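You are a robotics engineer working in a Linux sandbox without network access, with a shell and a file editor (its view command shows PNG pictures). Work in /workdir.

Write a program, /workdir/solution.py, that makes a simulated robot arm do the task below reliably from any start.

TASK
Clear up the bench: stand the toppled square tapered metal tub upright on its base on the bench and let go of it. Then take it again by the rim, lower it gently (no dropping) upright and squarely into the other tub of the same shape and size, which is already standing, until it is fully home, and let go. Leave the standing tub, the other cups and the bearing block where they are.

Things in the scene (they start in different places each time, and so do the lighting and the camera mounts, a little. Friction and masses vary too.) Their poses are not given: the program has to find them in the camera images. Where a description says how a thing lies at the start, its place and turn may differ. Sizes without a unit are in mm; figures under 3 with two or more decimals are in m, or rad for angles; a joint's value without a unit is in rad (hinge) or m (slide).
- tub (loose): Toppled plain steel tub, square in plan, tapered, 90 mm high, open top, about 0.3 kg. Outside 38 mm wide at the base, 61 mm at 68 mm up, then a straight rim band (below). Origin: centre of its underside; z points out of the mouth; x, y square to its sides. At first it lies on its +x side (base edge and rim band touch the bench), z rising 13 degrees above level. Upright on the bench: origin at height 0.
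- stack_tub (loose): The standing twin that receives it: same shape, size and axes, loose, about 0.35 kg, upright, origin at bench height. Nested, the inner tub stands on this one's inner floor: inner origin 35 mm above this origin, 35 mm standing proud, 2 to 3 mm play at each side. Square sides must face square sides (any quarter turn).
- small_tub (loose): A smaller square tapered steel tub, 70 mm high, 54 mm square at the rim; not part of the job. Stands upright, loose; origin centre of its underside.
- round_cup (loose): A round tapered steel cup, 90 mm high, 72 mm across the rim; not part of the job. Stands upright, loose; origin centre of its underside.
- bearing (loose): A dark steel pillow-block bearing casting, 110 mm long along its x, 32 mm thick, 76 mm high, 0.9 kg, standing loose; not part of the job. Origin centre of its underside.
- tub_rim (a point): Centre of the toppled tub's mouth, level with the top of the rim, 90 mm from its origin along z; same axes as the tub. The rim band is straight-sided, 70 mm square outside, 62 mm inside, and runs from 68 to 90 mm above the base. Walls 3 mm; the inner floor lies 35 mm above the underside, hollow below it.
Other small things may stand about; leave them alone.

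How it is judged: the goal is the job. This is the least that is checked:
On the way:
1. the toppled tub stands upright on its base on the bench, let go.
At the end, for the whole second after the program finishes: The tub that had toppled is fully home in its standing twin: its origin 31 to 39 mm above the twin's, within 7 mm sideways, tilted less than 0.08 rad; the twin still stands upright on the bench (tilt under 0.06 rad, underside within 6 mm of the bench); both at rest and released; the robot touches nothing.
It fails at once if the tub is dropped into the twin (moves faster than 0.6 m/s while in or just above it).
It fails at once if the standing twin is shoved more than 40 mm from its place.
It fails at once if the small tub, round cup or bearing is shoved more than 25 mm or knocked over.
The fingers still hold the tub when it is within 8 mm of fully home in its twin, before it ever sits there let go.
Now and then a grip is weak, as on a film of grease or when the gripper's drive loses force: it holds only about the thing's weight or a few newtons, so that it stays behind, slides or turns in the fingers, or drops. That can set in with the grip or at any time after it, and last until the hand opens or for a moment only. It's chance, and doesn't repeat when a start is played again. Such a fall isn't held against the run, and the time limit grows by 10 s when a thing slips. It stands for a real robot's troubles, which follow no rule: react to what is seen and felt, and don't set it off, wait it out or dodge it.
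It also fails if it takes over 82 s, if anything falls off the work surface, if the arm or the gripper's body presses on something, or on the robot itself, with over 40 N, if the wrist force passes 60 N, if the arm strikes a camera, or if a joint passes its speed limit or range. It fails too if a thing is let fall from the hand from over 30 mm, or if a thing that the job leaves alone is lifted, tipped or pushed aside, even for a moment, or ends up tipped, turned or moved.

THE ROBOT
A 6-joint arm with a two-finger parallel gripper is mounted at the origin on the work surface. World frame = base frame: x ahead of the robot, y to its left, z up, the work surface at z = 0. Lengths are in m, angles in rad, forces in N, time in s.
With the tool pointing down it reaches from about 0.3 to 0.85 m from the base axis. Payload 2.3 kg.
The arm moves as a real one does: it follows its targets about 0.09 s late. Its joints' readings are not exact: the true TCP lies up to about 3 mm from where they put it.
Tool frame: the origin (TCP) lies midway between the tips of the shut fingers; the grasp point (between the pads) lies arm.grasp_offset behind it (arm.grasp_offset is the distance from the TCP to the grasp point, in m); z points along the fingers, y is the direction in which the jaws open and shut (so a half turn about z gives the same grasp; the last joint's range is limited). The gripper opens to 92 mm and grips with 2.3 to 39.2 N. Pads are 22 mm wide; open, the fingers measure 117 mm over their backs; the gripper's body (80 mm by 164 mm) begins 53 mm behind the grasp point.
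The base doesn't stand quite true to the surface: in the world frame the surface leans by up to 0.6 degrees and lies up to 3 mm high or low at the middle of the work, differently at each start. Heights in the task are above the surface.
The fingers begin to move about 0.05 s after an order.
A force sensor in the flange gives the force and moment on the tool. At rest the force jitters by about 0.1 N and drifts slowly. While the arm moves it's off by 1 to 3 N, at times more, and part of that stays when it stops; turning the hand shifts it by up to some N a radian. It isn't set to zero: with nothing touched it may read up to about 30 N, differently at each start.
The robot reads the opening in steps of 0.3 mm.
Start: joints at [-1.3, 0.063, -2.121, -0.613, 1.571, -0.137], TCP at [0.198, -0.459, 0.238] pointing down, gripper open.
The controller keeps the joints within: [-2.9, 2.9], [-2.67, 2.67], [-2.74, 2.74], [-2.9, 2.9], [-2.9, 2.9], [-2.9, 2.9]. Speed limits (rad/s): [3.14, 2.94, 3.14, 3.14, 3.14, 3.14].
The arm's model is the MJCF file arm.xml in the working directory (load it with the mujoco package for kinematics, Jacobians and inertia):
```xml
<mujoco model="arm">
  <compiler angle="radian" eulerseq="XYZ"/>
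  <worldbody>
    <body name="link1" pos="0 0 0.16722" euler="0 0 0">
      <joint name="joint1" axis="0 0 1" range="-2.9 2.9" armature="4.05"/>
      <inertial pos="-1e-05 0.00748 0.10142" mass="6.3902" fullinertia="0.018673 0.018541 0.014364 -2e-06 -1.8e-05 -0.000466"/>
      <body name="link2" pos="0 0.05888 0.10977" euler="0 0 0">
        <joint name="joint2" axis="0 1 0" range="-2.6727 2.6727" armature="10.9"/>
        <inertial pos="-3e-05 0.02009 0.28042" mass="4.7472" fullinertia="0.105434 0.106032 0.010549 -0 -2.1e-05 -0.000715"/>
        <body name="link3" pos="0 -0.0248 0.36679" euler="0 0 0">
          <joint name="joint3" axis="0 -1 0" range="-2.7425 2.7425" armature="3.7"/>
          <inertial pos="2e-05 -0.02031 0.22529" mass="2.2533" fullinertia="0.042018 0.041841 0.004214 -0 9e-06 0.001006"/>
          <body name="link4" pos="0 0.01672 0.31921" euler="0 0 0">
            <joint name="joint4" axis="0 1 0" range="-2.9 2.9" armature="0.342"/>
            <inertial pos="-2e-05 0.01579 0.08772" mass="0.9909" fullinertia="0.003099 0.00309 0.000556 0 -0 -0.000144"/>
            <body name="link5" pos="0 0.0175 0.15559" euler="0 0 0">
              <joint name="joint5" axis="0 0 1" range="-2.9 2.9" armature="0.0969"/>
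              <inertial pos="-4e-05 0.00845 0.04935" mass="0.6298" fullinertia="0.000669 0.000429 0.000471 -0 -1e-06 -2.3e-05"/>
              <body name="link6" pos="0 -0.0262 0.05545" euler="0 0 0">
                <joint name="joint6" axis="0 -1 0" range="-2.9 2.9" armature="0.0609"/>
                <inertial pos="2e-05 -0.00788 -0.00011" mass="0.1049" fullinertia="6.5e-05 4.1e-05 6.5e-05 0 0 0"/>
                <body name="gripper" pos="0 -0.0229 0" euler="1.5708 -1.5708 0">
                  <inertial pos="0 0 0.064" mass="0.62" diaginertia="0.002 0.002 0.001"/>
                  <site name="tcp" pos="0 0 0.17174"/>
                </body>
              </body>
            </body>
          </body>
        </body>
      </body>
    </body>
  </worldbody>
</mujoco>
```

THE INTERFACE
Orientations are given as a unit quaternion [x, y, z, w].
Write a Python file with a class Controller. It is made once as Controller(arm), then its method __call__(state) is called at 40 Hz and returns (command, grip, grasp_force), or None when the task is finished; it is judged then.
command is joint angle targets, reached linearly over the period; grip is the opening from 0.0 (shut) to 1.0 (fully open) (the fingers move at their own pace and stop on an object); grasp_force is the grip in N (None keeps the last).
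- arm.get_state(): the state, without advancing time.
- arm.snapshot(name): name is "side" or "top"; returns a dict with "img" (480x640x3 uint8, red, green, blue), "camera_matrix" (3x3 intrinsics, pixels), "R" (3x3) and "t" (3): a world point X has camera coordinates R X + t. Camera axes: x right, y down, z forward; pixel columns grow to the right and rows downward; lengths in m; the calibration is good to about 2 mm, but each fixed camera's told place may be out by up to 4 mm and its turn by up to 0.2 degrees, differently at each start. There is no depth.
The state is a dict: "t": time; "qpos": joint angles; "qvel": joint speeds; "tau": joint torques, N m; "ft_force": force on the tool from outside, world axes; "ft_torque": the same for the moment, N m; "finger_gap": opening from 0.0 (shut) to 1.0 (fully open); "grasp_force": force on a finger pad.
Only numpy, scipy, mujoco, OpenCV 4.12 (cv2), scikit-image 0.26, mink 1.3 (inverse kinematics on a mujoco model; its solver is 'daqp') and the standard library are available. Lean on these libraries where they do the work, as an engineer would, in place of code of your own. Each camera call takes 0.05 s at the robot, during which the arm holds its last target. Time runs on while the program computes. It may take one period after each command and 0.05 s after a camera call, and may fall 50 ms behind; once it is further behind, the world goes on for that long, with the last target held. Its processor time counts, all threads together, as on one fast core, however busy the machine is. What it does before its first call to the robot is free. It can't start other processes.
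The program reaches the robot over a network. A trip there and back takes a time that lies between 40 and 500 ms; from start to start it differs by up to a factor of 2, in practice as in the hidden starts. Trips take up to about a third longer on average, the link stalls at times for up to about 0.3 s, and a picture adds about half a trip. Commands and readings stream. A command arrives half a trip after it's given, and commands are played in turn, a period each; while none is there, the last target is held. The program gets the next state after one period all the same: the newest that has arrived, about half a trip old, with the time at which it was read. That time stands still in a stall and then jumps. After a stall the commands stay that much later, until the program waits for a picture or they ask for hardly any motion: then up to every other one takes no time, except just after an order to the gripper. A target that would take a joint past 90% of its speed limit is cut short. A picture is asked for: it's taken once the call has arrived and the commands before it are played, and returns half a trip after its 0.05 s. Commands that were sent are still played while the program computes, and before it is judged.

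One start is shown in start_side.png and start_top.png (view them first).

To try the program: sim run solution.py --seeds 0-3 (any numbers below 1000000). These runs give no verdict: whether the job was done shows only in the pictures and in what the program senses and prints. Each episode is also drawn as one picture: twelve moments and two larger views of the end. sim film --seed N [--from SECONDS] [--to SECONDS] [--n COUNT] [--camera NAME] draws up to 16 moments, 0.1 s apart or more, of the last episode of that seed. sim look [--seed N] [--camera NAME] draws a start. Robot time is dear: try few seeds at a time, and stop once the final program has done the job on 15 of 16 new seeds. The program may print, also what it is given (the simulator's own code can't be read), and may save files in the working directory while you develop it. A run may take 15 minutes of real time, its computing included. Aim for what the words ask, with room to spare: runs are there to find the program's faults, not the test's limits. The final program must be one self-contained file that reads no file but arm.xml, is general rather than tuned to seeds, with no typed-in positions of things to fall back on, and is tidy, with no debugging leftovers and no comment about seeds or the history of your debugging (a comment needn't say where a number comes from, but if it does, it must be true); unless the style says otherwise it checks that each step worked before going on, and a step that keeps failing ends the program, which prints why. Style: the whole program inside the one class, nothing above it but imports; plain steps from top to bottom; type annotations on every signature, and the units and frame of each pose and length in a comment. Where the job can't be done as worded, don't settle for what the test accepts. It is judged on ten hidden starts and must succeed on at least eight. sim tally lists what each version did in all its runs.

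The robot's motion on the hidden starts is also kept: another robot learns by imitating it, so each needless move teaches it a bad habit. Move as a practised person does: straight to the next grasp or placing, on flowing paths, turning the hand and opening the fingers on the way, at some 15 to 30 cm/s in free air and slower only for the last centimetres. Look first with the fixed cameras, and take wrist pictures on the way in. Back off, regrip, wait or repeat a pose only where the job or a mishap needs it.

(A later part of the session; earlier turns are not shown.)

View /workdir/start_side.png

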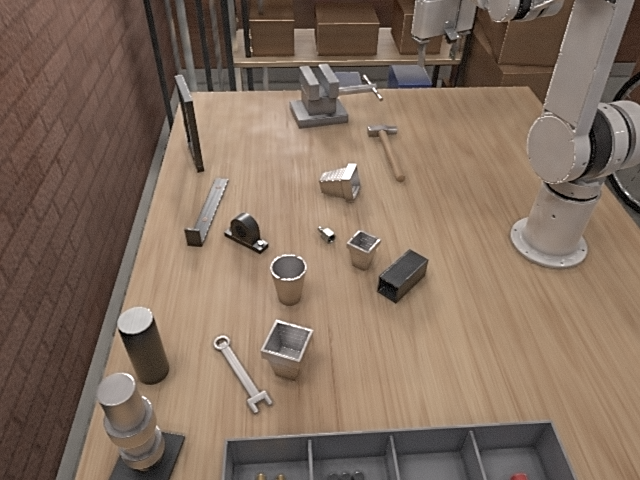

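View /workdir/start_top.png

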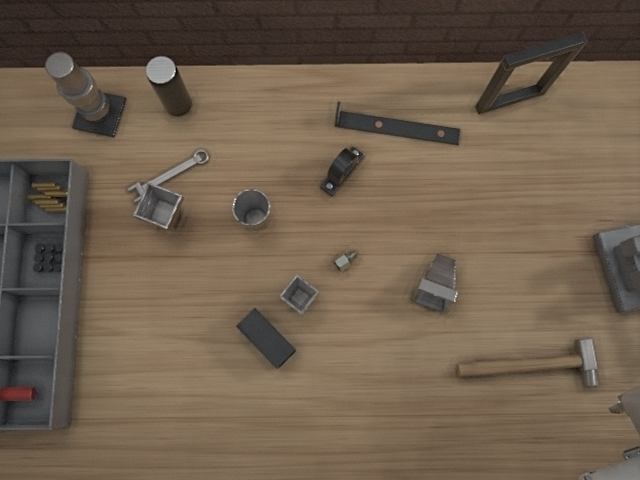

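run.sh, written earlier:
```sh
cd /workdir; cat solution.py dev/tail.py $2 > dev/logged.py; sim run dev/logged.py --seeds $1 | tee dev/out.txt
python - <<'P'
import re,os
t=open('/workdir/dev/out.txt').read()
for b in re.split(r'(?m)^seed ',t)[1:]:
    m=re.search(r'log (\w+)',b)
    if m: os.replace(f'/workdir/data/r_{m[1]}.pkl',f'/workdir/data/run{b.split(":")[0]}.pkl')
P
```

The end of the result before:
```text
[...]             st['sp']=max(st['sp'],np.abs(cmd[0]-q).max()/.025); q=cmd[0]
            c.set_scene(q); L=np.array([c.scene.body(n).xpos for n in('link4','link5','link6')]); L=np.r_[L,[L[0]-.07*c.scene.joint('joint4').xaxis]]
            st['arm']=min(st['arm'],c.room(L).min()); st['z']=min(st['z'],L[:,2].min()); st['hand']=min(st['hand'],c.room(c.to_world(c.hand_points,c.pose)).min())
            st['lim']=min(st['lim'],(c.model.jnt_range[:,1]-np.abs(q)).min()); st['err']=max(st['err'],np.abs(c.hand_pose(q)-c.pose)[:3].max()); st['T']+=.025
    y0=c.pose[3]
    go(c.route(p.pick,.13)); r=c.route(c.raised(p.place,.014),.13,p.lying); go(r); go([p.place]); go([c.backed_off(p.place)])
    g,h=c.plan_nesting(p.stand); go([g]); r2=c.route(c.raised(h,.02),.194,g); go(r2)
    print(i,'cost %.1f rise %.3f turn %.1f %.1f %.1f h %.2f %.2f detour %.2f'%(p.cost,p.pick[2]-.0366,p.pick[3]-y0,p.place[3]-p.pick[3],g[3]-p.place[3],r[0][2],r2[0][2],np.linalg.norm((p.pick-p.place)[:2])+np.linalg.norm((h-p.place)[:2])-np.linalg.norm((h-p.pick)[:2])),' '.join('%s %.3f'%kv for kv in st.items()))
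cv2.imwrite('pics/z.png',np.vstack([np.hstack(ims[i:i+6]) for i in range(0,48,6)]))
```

```bash
cd /workdir && OMP_NUM_THREADS=1 python dev/full.py | cut -c1-170 | tail -48; bash dev/run.sh 12 dev/fD.py
```

```text
0 cost 3.3 rise 0.010 turn -0.8 0.8 0.0 h 0.13 0.19 detour 0.01 hand 0.033 arm 0.100 z 0.156 lim 0.572 err 0.000 T 8.600 sp 1.799
1 cost 4.4 rise 0.010 turn 0.6 2.0 0.0 h 0.13 0.19 detour 0.04 hand 0.020 arm 0.100 z 0.145 lim 0.227 err 0.000 T 12.400 sp 2.202
2 cost 2.5 rise 0.000 turn -0.6 0.2 0.0 h 0.13 0.19 detour 0.00 hand 0.023 arm 0.100 z 0.177 lim 0.361 err 0.000 T 8.600 sp 1.747
3 cost 3.3 rise 0.000 turn 0.3 -0.3 0.0 h 0.13 0.19 detour 0.04 hand 0.038 arm 0.100 z 0.168 lim 0.193 err 0.000 T 10.425 sp 2.201
4 cost 2.3 rise 0.000 turn 1.6 -1.5 0.0 h 0.13 0.19 detour 0.00 hand 0.041 arm 0.100 z 0.179 lim 0.290 err 0.000 T 9.950 sp 2.200
5 cost 2.9 rise 0.000 turn 0.1 -0.3 0.0 h 0.13 0.19 detour 0.00 hand 0.041 arm 0.100 z 0.145 lim 0.427 err 0.000 T 9.625 sp 2.200
6 cost 3.0 rise 0.000 turn -0.1 -0.6 0.0 h 0.13 0.19 detour 0.03 hand 0.041 arm 0.100 z 0.145 lim 0.189 err 0.000 T 9.200 sp 2.199
7 cost 3.1 rise 0.000 turn 1.3 -0.5 0.0 h 0.13 0.19 detour 0.06 hand 0.040 arm 0.100 z 0.168 lim 0.308 err 0.000 T 11.000 sp 2.201
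8 cost 4.6 rise 0.019 turn -0.4 0.6 0.0 h 0.19 0.19 detour 0.28 hand 0.014 arm 0.100 z 0.177 lim 0.496 err 0.000 T 9.525 sp 1.807
9 cost 3.8 rise 0.000 turn -0.3 2.2 0.0 h 0.13 0.19 detour 0.02 hand 0.041 arm 0.100 z 0.177 lim 0.471 err 0.000 T 10.550 sp 1.965
10 cost 3.1 rise 0.000 turn -0.0 -0.7 0.0 h 0.13 0.19 detour 0.00 hand 0.035 arm 0.100 z 0.192 lim 0.571 err 0.000 T 8.600 sp 2.199
11 cost 3.0 rise 0.000 turn -0.4 1.0 0.0 h 0.13 0.19 detour 0.01 hand 0.037 arm 0.100 z 0.185 lim 0.250 err 0.000 T 9.950 sp 2.201
12 cost 2.0 rise 0.000 turn -1.0 0.3 0.0 h 0.13 0.19 detour 0.00 hand 0.021 arm 0.100 z 0.190 lim 0.304 err 0.000 T 9.175 sp 1.747
13 cost 3.9 rise 0.010 turn 0.6 2.5 0.0 h 0.13 0.19 detour 0.06 hand 0.023 arm 0.100 z 0.168 lim 0.085 err 0.000 T 11.425 sp 2.201
14 cost 2.6 rise 0.000 turn 0.6 0.2 0.0 h 0.13 0.19 detour 0.04 hand 0.041 arm 0.100 z 0.168 lim 0.352 err 0.000 T 10.025 sp 2.201
15 cost 2.8 rise 0.000 turn 0.9 -1.5 0.0 h 0.13 0.19 detour 0.12 hand 0.041 arm 0.100 z 0.168 lim 0.193 err 0.000 T 10.150 sp 2.200
16 cost 3.1 rise 0.000 turn -1.3 1.9 0.0 h 0.13 0.19 detour 0.05 hand 0.041 arm 0.100 z 0.168 lim 0.377 err 0.000 T 10.900 sp 2.201
17 cost 4.0 rise 0.000 turn 1.8 -1.7 0.0 h 0.13 0.19 detour 0.04 hand 0.041 arm 0.100 z 0.190 lim 0.401 err 0.000 T 9.925 sp 2.173
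18 cost 3.1 rise 0.000 turn -1.5 1.5 0.0 h 0.13 0.19 detour 0.02 hand 0.041 arm 0.100 z 0.190 lim 0.171 err 0.000 T 10.100 sp 2.201
19 cost 1.7 rise 0.000 turn 0.5 -0.7 0.0 h 0.13 0.19 detour 0.04 hand 0.043 arm 0.100 z 0.168 lim 0.227 err 0.000 T 9.425 sp 2.201
20 cost 3.3 rise 0.000 turn 2.0 -1.9 0.0 h 0.13 0.19 detour 0.06 hand 0.041 arm 0.100 z 0.168 lim 0.187 err 0.000 T 10.550 sp 2.200
21 cost 3.4 rise 0.000 turn -1.0 0.8 0.0 h 0.19 0.19 detour 0.35 hand 0.032 arm 0.079 z 0.190 lim 0.398 err 0.000 T 10.025 sp 2.199
22 cost 3.3 rise 0.000 turn 1.5 -1.6 0.0 h 0.13 0.19 detour 0.18 hand 0.041 arm 0.100 z 0.168 lim 0.229 err 0.000 T 10.700 sp 2.200
23 cost 3.0 rise 0.000 turn -1.2 1.0 0.0 h 0.13 0.19 detour 0.11 hand 0.038 arm 0.100 z 0.190 lim 0.203 err 0.000 T 10.200 sp 2.203
24 cost 4.7 rise 0.019 turn 2.3 -2.0 0.0 h 0.13 0.19 detour 0.00 hand 0.018 arm 0.100 z 0.190 lim 0.367 err 0.000 T 10.775 sp 2.201
25 cost 2.6 rise 0.000 turn 1.5 0.5 0.0 h 0.13 0.19 detour 0.01 hand 0.041 arm 0.100 z 0.177 lim 0.571 err 0.000 T 8.825 sp 2.006
26 cost 3.2 rise 0.000 turn 0.0 0.7 0.0 h 0.13 0.19 detour 0.00 hand 0.041 arm 0.100 z 0.145 lim 0.367 err 0.000 T 10.075 sp 2.201
27 cost 3.6 rise 0.000 turn -0.4 -0.7 0.0 h 0.13 0.19 detour 0.07 hand 0.028 arm 0.100 z 0.168 lim 0.241 err 0.000 T 9.925 sp 2.202
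28 cost 2.6 rise 0.000 turn -0.5 0.2 0.0 h 0.13 0.19 detour 0.00 hand 0.016 arm 0.100 z 0.192 lim 0.166 err 0.000 T 8.650 sp 1.801
29 cost 6.1 rise 0.000 turn 0.0 -0.1 0.0 h 0.13 0.19 detour 0.11 hand 0.041 arm 0.100 z 0.168 lim 0.046 err 0.000 T 10.775 sp 2.201
30 cost 3.4 rise 0.000 turn 0.2 -0.8 0.0 h 0.13 0.23 detour 0.03 hand 0.039 arm 0.100 z 0.192 lim 0.214 err 0.000 T 9.600 sp 2.200
31 cost 3.2 rise 0.000 turn -0.1 -0.8 0.0 h 0.13 0.23 detour 0.17 hand 0.029 arm 0.100 z 0.175 lim 0.160 err 0.000 T 10.125 sp 2.203
32 cost 3.2 rise 0.010 turn -1.4 0.9 0.0 h 0.13 0.19 detour 0.12 hand 0.025 arm 0.081 z 0.190 lim 0.207 err 0.000 T 9.350 sp 1.820
33 cost 2.8 rise 0.000 turn -1.3 1.3 0.0 h 0.13 0.19 detour 0.08 hand 0.041 arm 0.100 z 0.190 lim 0.193 err 0.000 T 9.900 sp 2.201
34 cost 2.7 rise 0.000 turn -0.6 -0.4 0.0 h 0.13 0.19 detour 0.10 hand 0.037 arm 0.100 z 0.168 lim 0.118 err 0.000 T 10.075 sp 2.201
35 cost 1.7 rise 0.000 turn -0.5 -0.2 0.0 h 0.13 0.19 detour 0.01 hand 0.041 arm 0.100 z 0.183 lim 0.267 err 0.000 T 8.650 sp 1.863
36 cost 6.0 rise 0.010 turn 1.2 0.0 0.0 h 0.19 0.19 detour 0.14 hand 0.025 arm 0.070 z 0.132 lim 0.293 err 0.000 T 9.875 sp 2.203
37 cost 3.0 rise 0.000 turn 1.7 -1.3 0.0 h 0.13 0.19 detour 0.07 hand 0.043 arm 0.100 z 0.190 lim 0.367 err 0.000 T 10.250 sp 2.202
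38 cost 2.6 rise 0.000 turn 1.4 0.4 0.0 h 0.13 0.19 detour 0.03 hand 0.041 arm 0.100 z 0.177 lim 0.280 err 0.000 T 8.875 sp 2.201
39 cost 2.4 rise 0.000 turn -1.0 -0.0 0.0 h 0.13 0.19 detour 0.00 hand 0.041 arm 0.100 z 0.192 lim 0.446 err 0.000 T 8.550 sp 1.813
40 cost 3.6 rise 0.000 turn 2.2 -2.2 0.0 h 0.13 0.19 detour 0.00 hand 0.041 arm 0.100 z 0.192 lim 0.438 err 0.000 T 10.525 sp 2.200
41 cost 3.3 rise 0.000 turn 0.5 0.1 0.0 h 0.13 0.19 detour 0.11 hand 0.037 arm 0.100 z 0.168 lim 0.127 err 0.000 T 11.000 sp 2.201
42 cost 4.1 rise 0.000 turn 0.5 2.1 0.0 h 0.13 0.19 detour 0.12 hand 0.022 arm 0.100 z 0.145 lim 0.154 err 0.000 T 13.325 sp 2.203
43 cost 2.8 rise 0.000 turn -0.9 0.1 0.0 h 0.13 0.19 detour 0.13 hand 0.041 arm 0.100 z 0.192 lim 0.368 err 0.000 T 8.250 sp 1.780
44 cost 3.4 rise 0.000 turn 1.6 0.5 0.0 h 0.13 0.19 detour 0.07 hand 0.033 arm 0.100 z 0.192 lim 0.497 err 0.000 T 9.750 sp 1.801
45 cost 3.6 rise 0.000 turn 1.8 -2.3 0.0 h 0.13 0.19 detour 0.01 hand 0.036 arm 0.100 z 0.190 lim 0.425 err 0.000 T 10.225 sp 1.902
46 cost 3.7 rise 0.000 turn 2.2 -1.9 0.0 h 0.13 0.19 detour 0.02 hand 0.035 arm 0.100 z 0.190 lim 0.203 err 0.000 T 10.675 sp 2.200
47 cost 2.8 rise 0.000 turn 0.5 0.2 0.0 h 0.13 0.19 detour 0.01 hand 0.021 arm 0.100 z 0.145 lim 0.427 err 0.000 T 9.800 sp 2.200
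seed 12: ran (27.7 s, 1.12 s of it while the program computed)
  peaks (forces smoothed over 0.04 s; joint_speed as a share of its limit): {'wrist_N': 18.82, 'joint_speed': 0.55}
  printed:
    0.6 plan 1.9 [ 0.5883 -0.0864  0.0366 -2.1444 -0.4189] [ 0.52    0.01    0.079  -1.8208  0.9215]
    7.4 like [ 0.52    0.01    0.093  -1.8208  0.    ] 0.82
    8.3 release z 85.1
    10.1 like [ 0.52    0.0124  0.079  -1.8097  0.    ] 0.84
    10.1 nest [ 0.5206  0.0123  0.079  -1.8097  0.    ] [ 0.4751  0.1247  0.114  -1.8208  0.    ] shift [ 0.0006 -0.0001]
    Try 1, at 14.3 s: the tub slipped out of the fingers.
    14.3 release z 174.1
    18.0 like [0.4758 0.1231 0.079  1.2319 0.    ] 0.76
    18.0 like [0.4702 0.1184 0.114  1.243  0.    ] 0.8
    18.0 nested [  0.2222   0.      33.6667 -11.1111   0.    ] 0.43
    18.0 nest [ 0.4711  0.1185  0.1129 -1.9041  0.    ] [ 0.4711  0.1185  0.114  -1.9041  0.    ] shift [ 0.0006 -0.0001]
    24.5 release z 114.1
    26.3 nested [ 0.      0.     33.8889  0.      0.    ] 0.44
    Done: the tub is home in its twin.
    log 6e1e55
seed 12 drawn, picture: /workdir/pics/film_75_12.png
1 run
```

```bash
cd /workdir && sim run solution.py --seeds 100-103; sim tally | tail -3
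```

```text
seed 100: ran (20.17 s, 0.54 s of it while the program computed)
  peaks (forces smoothed over 0.04 s; joint_speed as a share of its limit): {'wrist_N': 28.99, 'joint_speed': 0.69}
  printed:
    Done: the tub is home in its twin.
seed 101: ran (20.75 s, 1.18 s of it while the program computed)
  peaks (forces smoothed over 0.04 s; joint_speed as a share of its limit): {'wrist_N': 19.33, 'joint_speed': 0.64}
  printed:
    The tub has turned in the fingers by -16 degrees.
    Done: the tub is home in its twin.
seed 102: ran (19.66 s, 0.71 s of it while the program computed)
  peaks (forces smoothed over 0.04 s; joint_speed as a share of its limit): {'wrist_N': 19.28, 'joint_speed': 0.69}
  printed:
    Done: the tub is home in its twin.
seed 103: ran (30.61 s, 1.89 s of it while the program computed)
  peaks (forces smoothed over 0.04 s; joint_speed as a share of its limit): {'wrist_N': 16.99, 'joint_speed': 0.67}
  printed:
    Try 1, at 6.1 s: the tub slipped out of the fingers.
    Done: the tub is home in its twin.
seed 100 drawn, picture: /workdir/pics/film_79_100.png
seed 101 drawn, picture: /workdir/pics/film_79_101.png
seed 102 drawn, picture: /workdir/pics/film_79_102.png
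seed 103 drawn, picture: /workdir/pics/film_79_103.png
4 run
version 17, dev/logged.py: 1 runs, on seeds 12; peak wrist force 26 N, highest fall 49 mm, largest shift of a thing to be left alone 22 mm
version 18, dev/logged.py: 1 runs, on seeds 12; peak wrist force 19 N, highest fall 48 mm, largest shift of a thing to be left alone 5 mm
version 19, solution.py as it stands: 4 runs, on seeds 100-103; peak wrist force 29 N, highest fall 0 mm, largest shift of a thing to be left alone 0 mm
```

View /workdir/pics/film_79_103.png

View /workdir/pics/film_79_101.png

View /workdir/pics/film_79_100.png

View /workdir/pics/film_79_102.png

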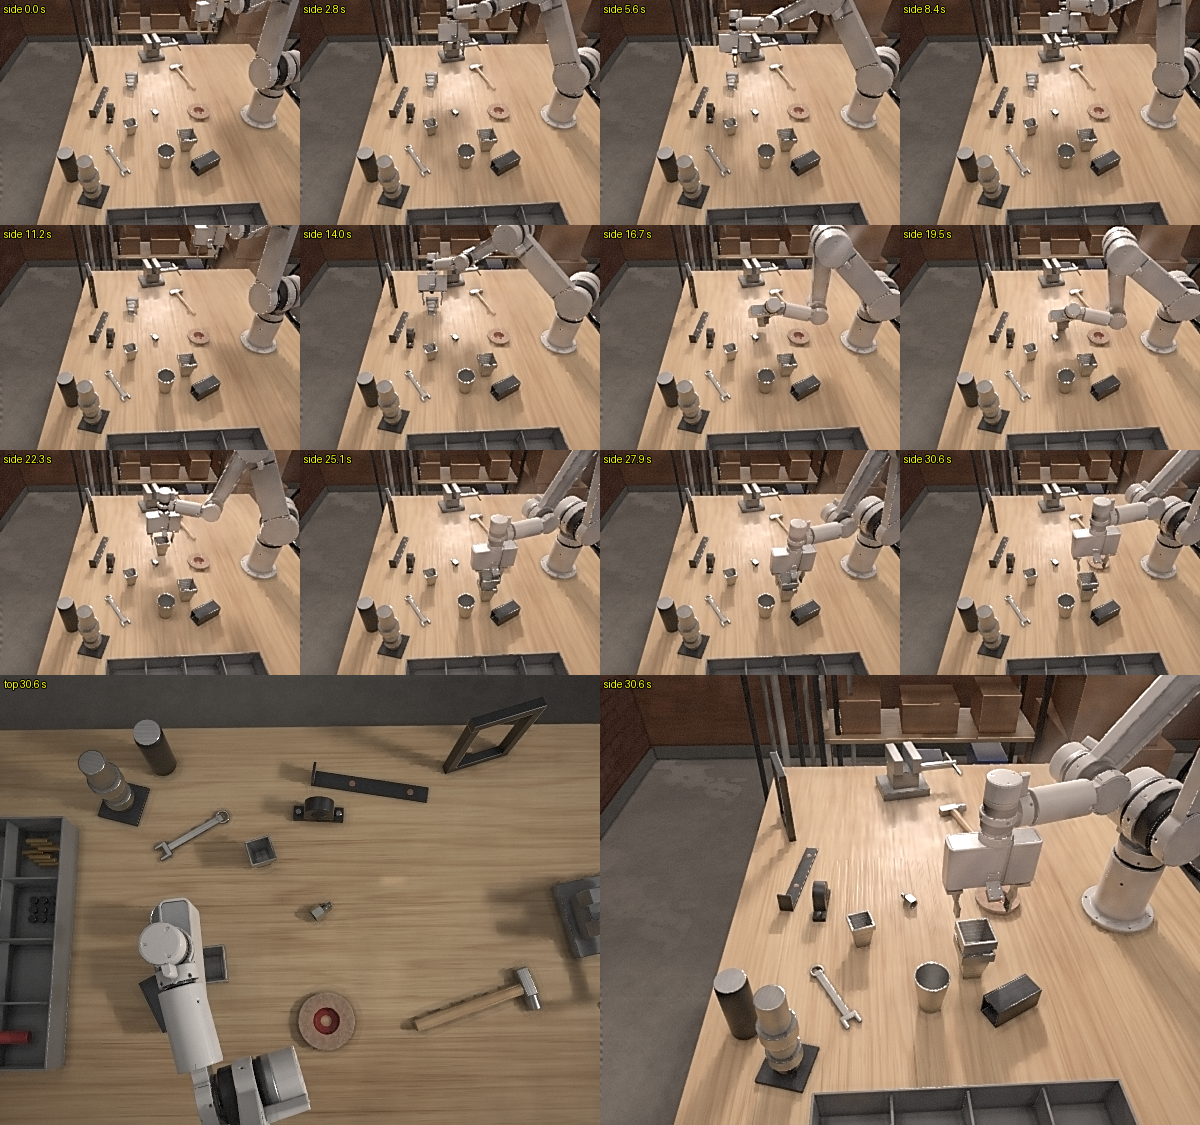

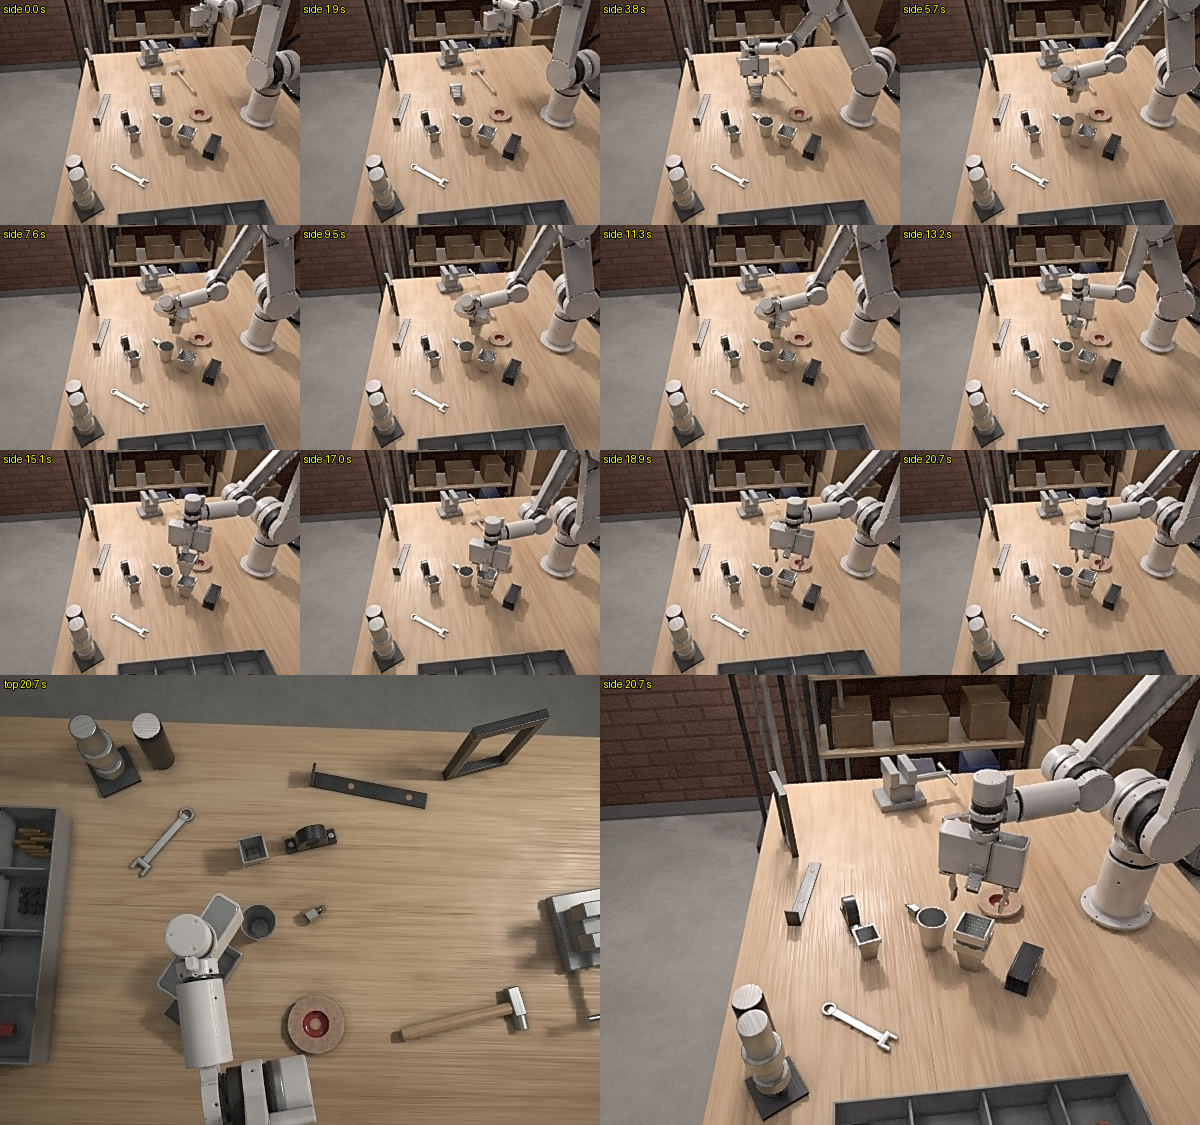

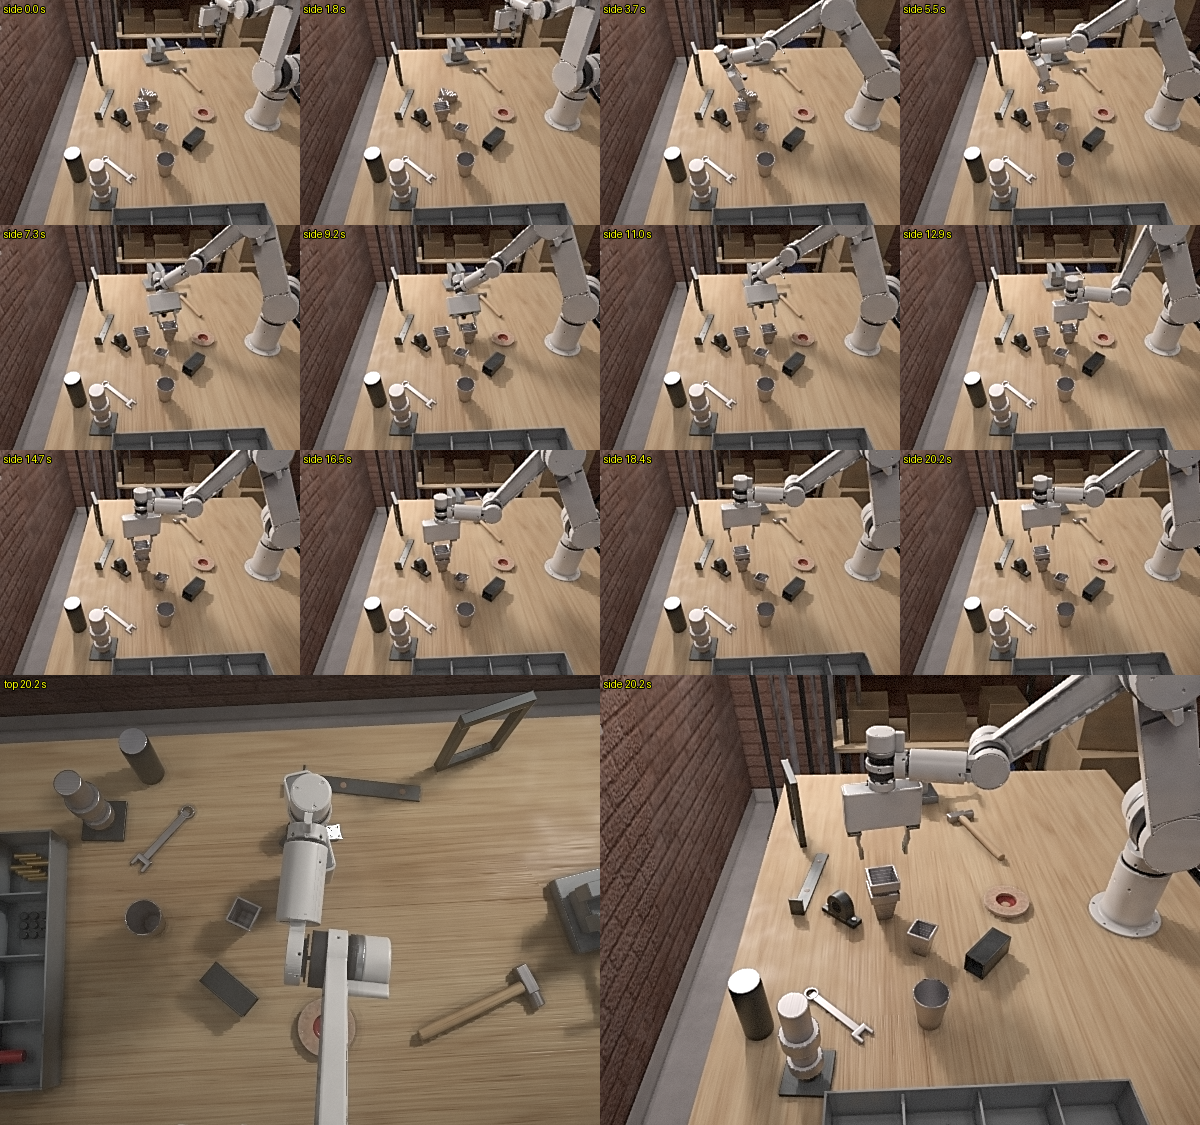

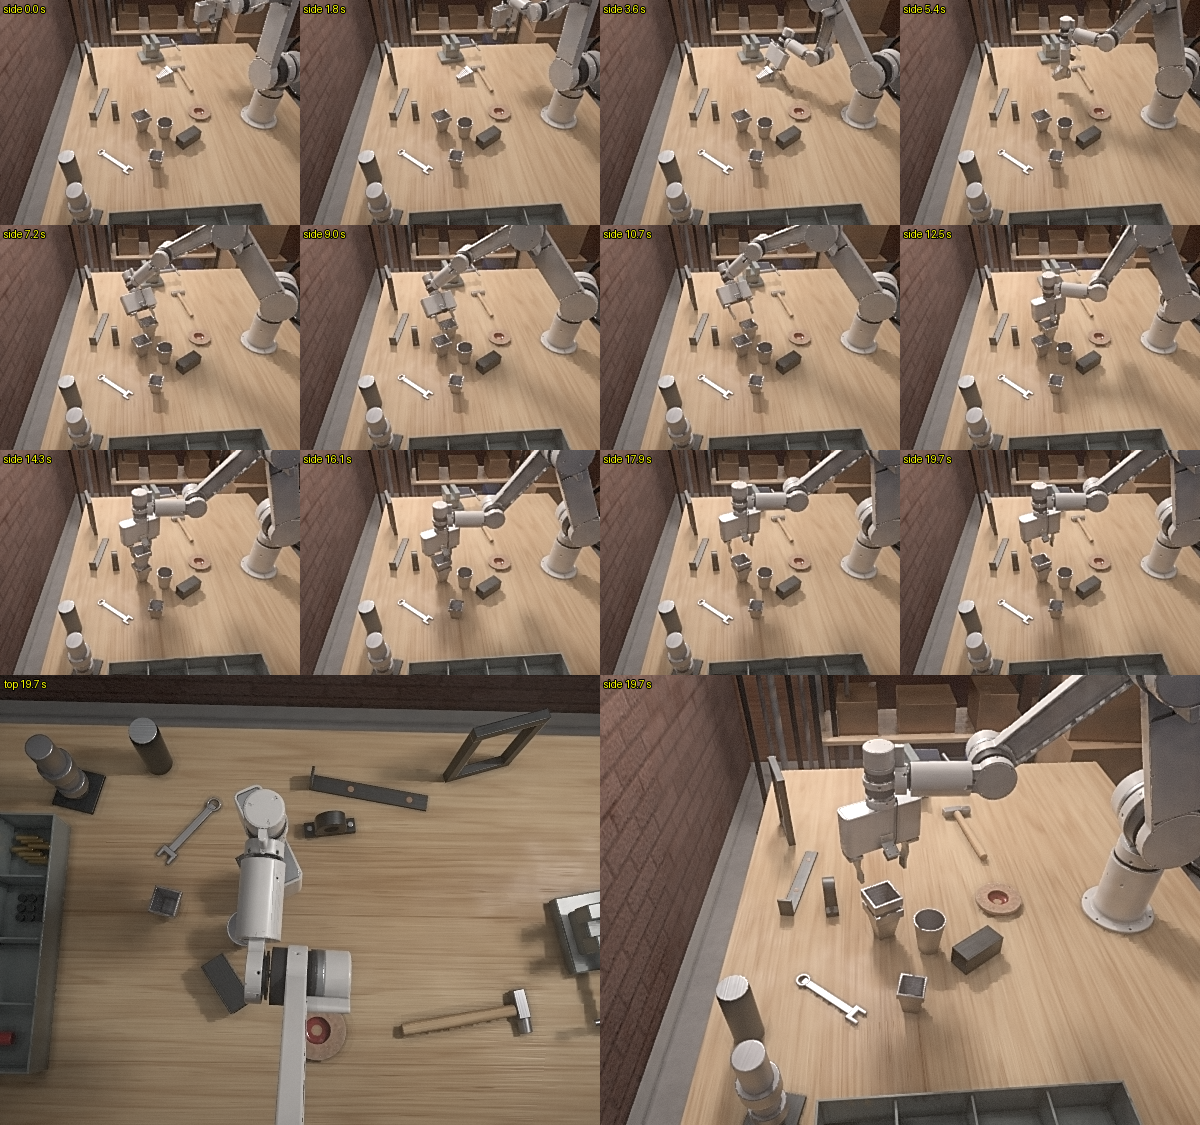

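```bash
cd /workdir && sim film --seed 101 --from 4.2 --to 11.5 --n 12; sim run solution.py --seeds 104-109; sim tally | tail -1
```

```text
picture: /workdir/pics/part_2_101.png
seed 104: ran (18.62 s, 0.56 s of it while the program computed)
  peaks (forces smoothed over 0.04 s; joint_speed as a share of its limit): {'wrist_N': 16.6, 'joint_speed': 0.69}
  printed:
    Done: the tub is home in its twin.
seed 105: ran (18.57 s, 0.71 s of it while the program computed)
  peaks (forces smoothed over 0.04 s; joint_speed as a share of its limit): {'wrist_N': 19.03, 'joint_speed': 0.69}
  printed:
    Done: the tub is home in its twin.
seed 106: ran (18.01 s, 0.48 s of it while the program computed)
  peaks (forces smoothed over 0.04 s; joint_speed as a share of its limit): {'wrist_N': 15.87, 'joint_speed': 0.67}
  printed:
    Done: the tub is home in its twin.
seed 107: ran (17.52 s, 0.33 s of it while the program computed)
  peaks (forces smoothed over 0.04 s; joint_speed as a share of its limit): {'wrist_N': 29.94, 'joint_speed': 0.69}
  printed:
    Done: the tub is home in its twin.
seed 108: ran (19.41 s, 0.62 s of it while the program computed)
  peaks (forces smoothed over 0.04 s; joint_speed as a share of its limit): {'wrist_N': 15.88, 'joint_speed': 0.57}
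  printed:
    Done: the tub is home in its twin.
seed 109: ran (19.07 s, 1.03 s of it while the program computed)
  peaks (forces smoothed over 0.04 s; joint_speed as a share of its limit): {'wrist_N': 17.08, 'joint_speed': 0.54}
  printed:
    Done: the tub is home in its twin.
seed 104 drawn, picture: /workdir/pics/film_85_104.png
seed 105 drawn, picture: /workdir/pics/film_85_105.png
seed 106 drawn, picture: /workdir/pics/film_85_106.png
seed 107 drawn, picture: /workdir/pics/film_85_107.png
seed 108 drawn, picture: /workdir/pics/film_85_108.png
seed 109 drawn, picture: /workdir/pics/film_85_109.png
6 run
version 19, solution.py as it stands: 10 runs, on seeds 100-109; peak wrist force 30 N, highest fall 0 mm, largest shift of a thing to be left alone 0 mm
```

View /workdir/pics/part_2_101.png

```bash
cd /workdir && cat > dev/ends.py <<'P'
import sys,glob,cv2,numpy as np
rows=[]
for s in sys.argv[1:]:
    im=cv2.imread(sorted(glob.glob(f'pics/film_*_{s}.png'),key=lambda p:int(p.split('_')[1]))[-1])
    c=cv2.resize(im[790:1060,760:1080],None,fx=1.6,fy=1.6,interpolation=cv2.INTER_CUBIC); cv2.putText(c,s,(5,25),0,.8,(0,255,255),2); rows.append(c)
cv2.imwrite('pics/ends.png',np.vstack([np.hstack(rows[i:i+3]) for i in range(0,len(rows),3)]))
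P
python dev/ends.py 104 105 106 107 108 109
```

View /workdir/pics/ends.png

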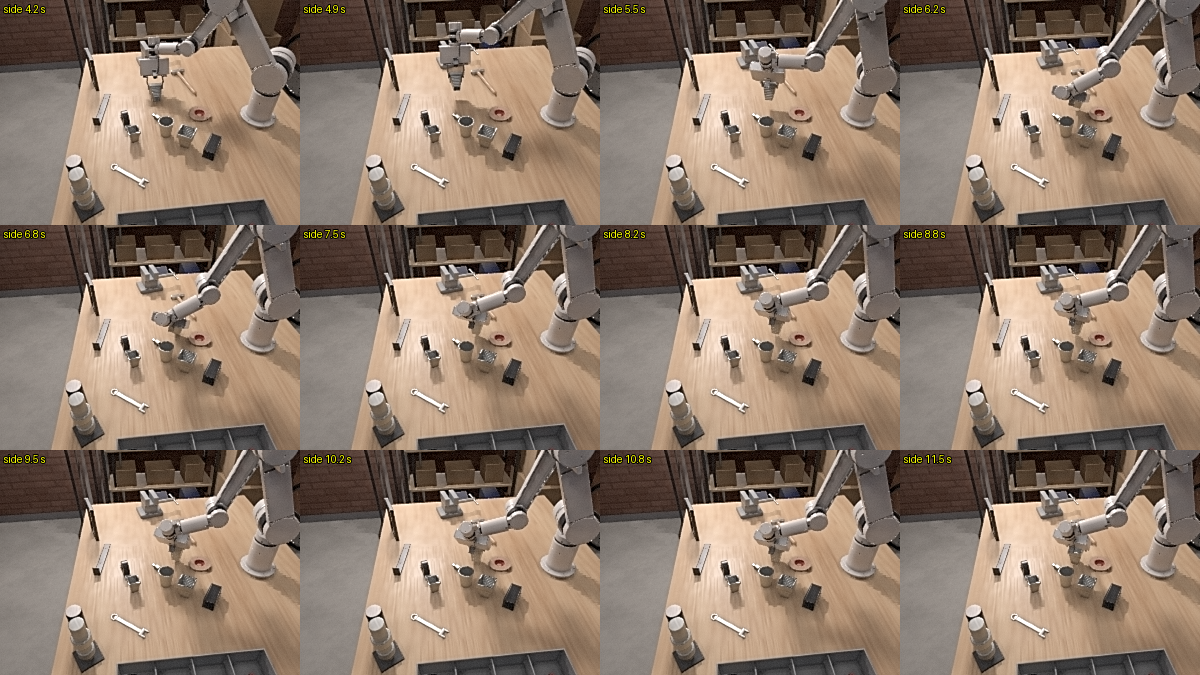

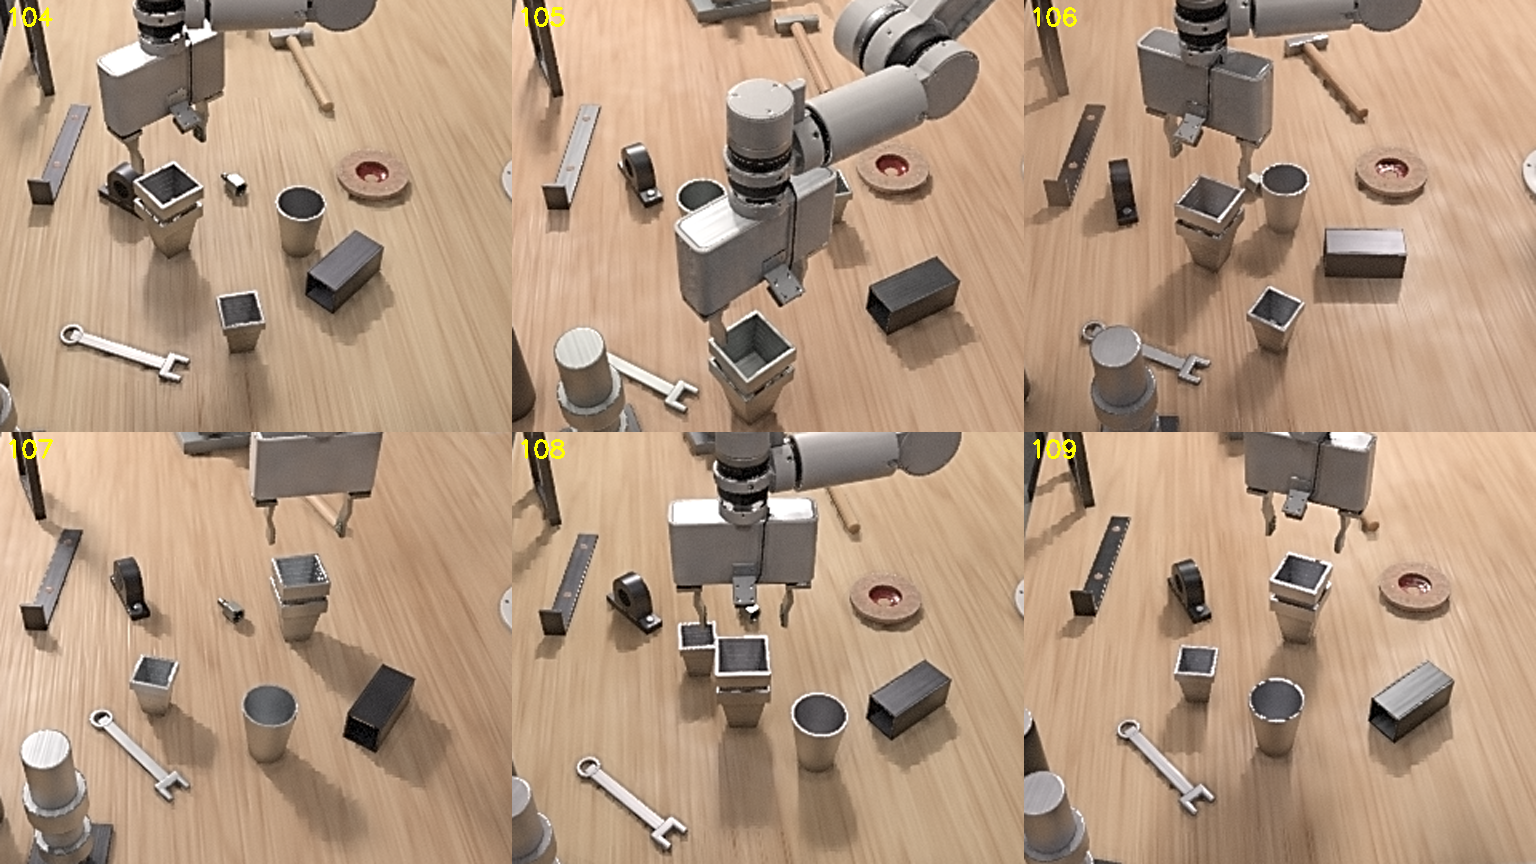

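```bash
cd /workdir && sim run solution.py --seeds 110-115; sim tally | tail -1; python dev/ends.py 110 111 112 113 114 115
```

View /workdir/pics/ends.png

```text
seed 110: ran (17.64 s, 0.54 s of it while the program computed)
  peaks (forces smoothed over 0.04 s; joint_speed as a share of its limit): {'wrist_N': 19.27, 'joint_speed': 0.69}
  printed:
    Done: the tub is home in its twin.
seed 111: ran (20.32 s, 0.53 s of it while the program computed)
  peaks (forces smoothed over 0.04 s; joint_speed as a share of its limit): {'wrist_N': 19.71, 'joint_speed': 0.7}
  printed:
    Done: the tub is home in its twin.
seed 112: ran (18.74 s, 0.47 s of it while the program computed)
  peaks (forces smoothed over 0.04 s; joint_speed as a share of its limit): {'wrist_N': 15.14, 'joint_speed': 0.59}
  printed:
    Done: the tub is home in its twin.
seed 113: ran (19.37 s, 0.71 s of it while the program computed)
  peaks (forces smoothed over 0.04 s; joint_speed as a share of its limit): {'wrist_N': 22.25, 'joint_speed': 0.7}
  printed:
    Done: the tub is home in its twin.
seed 114: ran (18.66 s, 0.68 s of it while the program computed)
  peaks (forces smoothed over 0.04 s; joint_speed as a share of its limit): {'wrist_N': 14.09, 'joint_speed': 0.56}
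  printed:
    Done: the tub is home in its twin.
seed 115: ran (18.87 s, 0.47 s of it while the program computed)
  peaks (forces smoothed over 0.04 s; joint_speed as a share of its limit): {'wrist_N': 11.15, 'joint_speed': 0.55}
  printed:
    Done: the tub is home in its twin.
seed 110 drawn, picture: /workdir/pics/film_91_110.png
seed 111 drawn, picture: /workdir/pics/film_91_111.png
seed 112 drawn, picture: /workdir/pics/film_91_112.png
seed 113 drawn, picture: /workdir/pics/film_91_113.png
seed 114 drawn, picture: /workdir/pics/film_91_114.png
seed 115 drawn, picture: /workdir/pics/film_91_115.png
6 run
version 19, solution.py as it stands: 16 runs, on seeds 100-115; peak wrist force 30 N, highest fall 0 mm, largest shift of a thing to be left alone 1 mm
```

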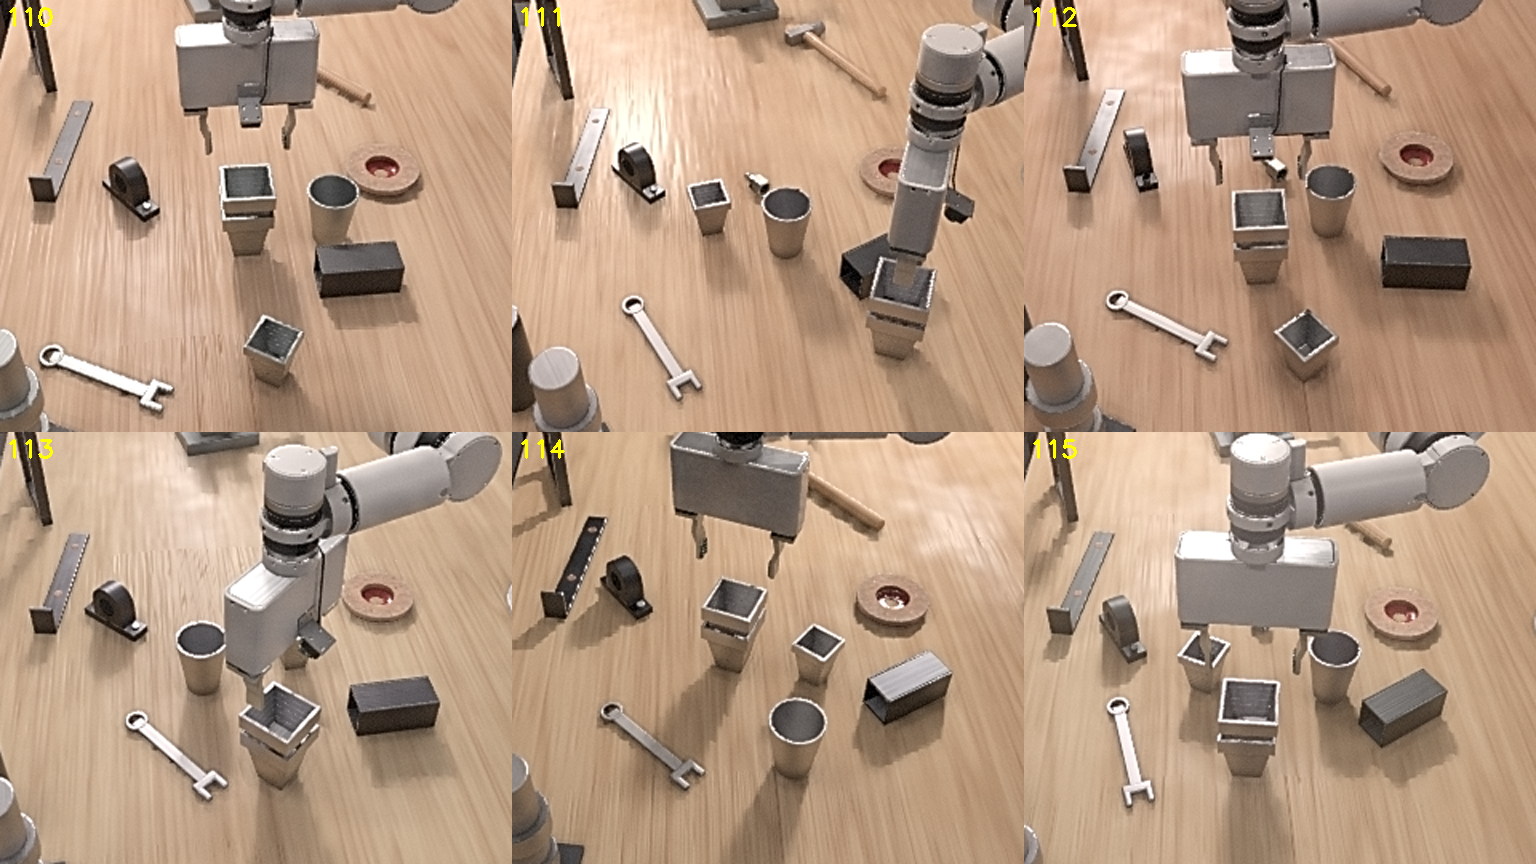

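```bash
cd /workdir && python - <<'P'
import ast
t=ast.parse(open('solution.py').read())
print([type(n).__name__ for n in t.body])
for n in ast.walk(t):
    if isinstance(n,ast.Lambda): print('lambda',n.lineno)
    if isinstance(n,ast.FunctionDef) and (n.returns is None or any(a.annotation is None for a in n.args.args if a.arg!='self')): print('unannotated',n.name)
P
grep -n "print(\|open(\|from_file\|TODO" solution.py; sim tally; sim tally --help 2>&1 | head
```

```text
['Import', 'ImportFrom', 'ImportFrom', 'ImportFrom', 'Import', 'Import', 'Import', 'Import', 'ImportFrom', 'ClassDef']
85:            print(f"Stopped: {reason}.")
102:                print(f"Try {tries}, at {self.state['t']:.1f} s: {mishap}.")
109:        print("Done: the tub is home in its twin.")
125:            print(f"The tub has turned in the fingers by {np.degrees(lean):.0f} degrees.")
793:        spec = mujoco.MjSpec.from_file("arm.xml")
versions 1-7: 26 runs
version 8, dev/logged.py: 1 runs, on seeds 9; peak wrist force 15 N, highest fall 0 mm, largest shift of a thing to be left alone 0 mm
version 9, dev/logged.py: 1 runs, on seeds 11; peak wrist force 61 N, highest fall 70 mm, largest shift of a thing to be left alone 24 mm
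version 10, dev/logged.py: 1 runs, on seeds 12; peak wrist force 56 N, highest fall 44 mm, largest shift of a thing to be left alone 2 mm
version 11, dev/logged.py: 1 runs, on seeds 13; peak wrist force 14 N, highest fall 0 mm, largest shift of a thing to be left alone 0 mm
version 12, dev/grab.py: 36 runs, on seeds 12-47; peak wrist force 0 N, highest fall 0 mm, largest shift of a thing to be left alone 0 mm
version 13, dev/logged.py: 4 runs, on seeds 29,36,42,47; peak wrist force 24 N, highest fall 0 mm, largest shift of a thing to be left alone 0 mm
version 14, dev/logged.py: 1 runs, on seeds 9; peak wrist force 12 N, highest fall 0 mm, largest shift of a thing to be left alone 3 mm
version 15, dev/logged.py: 1 runs, on seeds 12; peak wrist force 16 N, highest fall 45 mm, largest shift of a thing to be left alone 2 mm
version 16, dev/logged.py: 1 runs, on seeds 14; peak wrist force 14 N, highest fall 10 mm, largest shift of a thing to be left alone 9 mm
version 17, dev/logged.py: 1 runs, on seeds 12; peak wrist force 26 N, highest fall 49 mm, largest shift of a thing to be left alone 22 mm
version 18, dev/logged.py: 1 runs, on seeds 12; peak wrist force 19 N, highest fall 48 mm, largest shift of a thing to be left alone 5 mm
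version 19, solution.py as it stands: 16 runs, on seeds 100-115; peak wrist force 30 N, highest fall 0 mm, largest shift of a thing to be left alone 1 mm
usage: sim tally [-h] [program]

positional arguments:
  program

options:
  -h, --help  show this help message and exit
```

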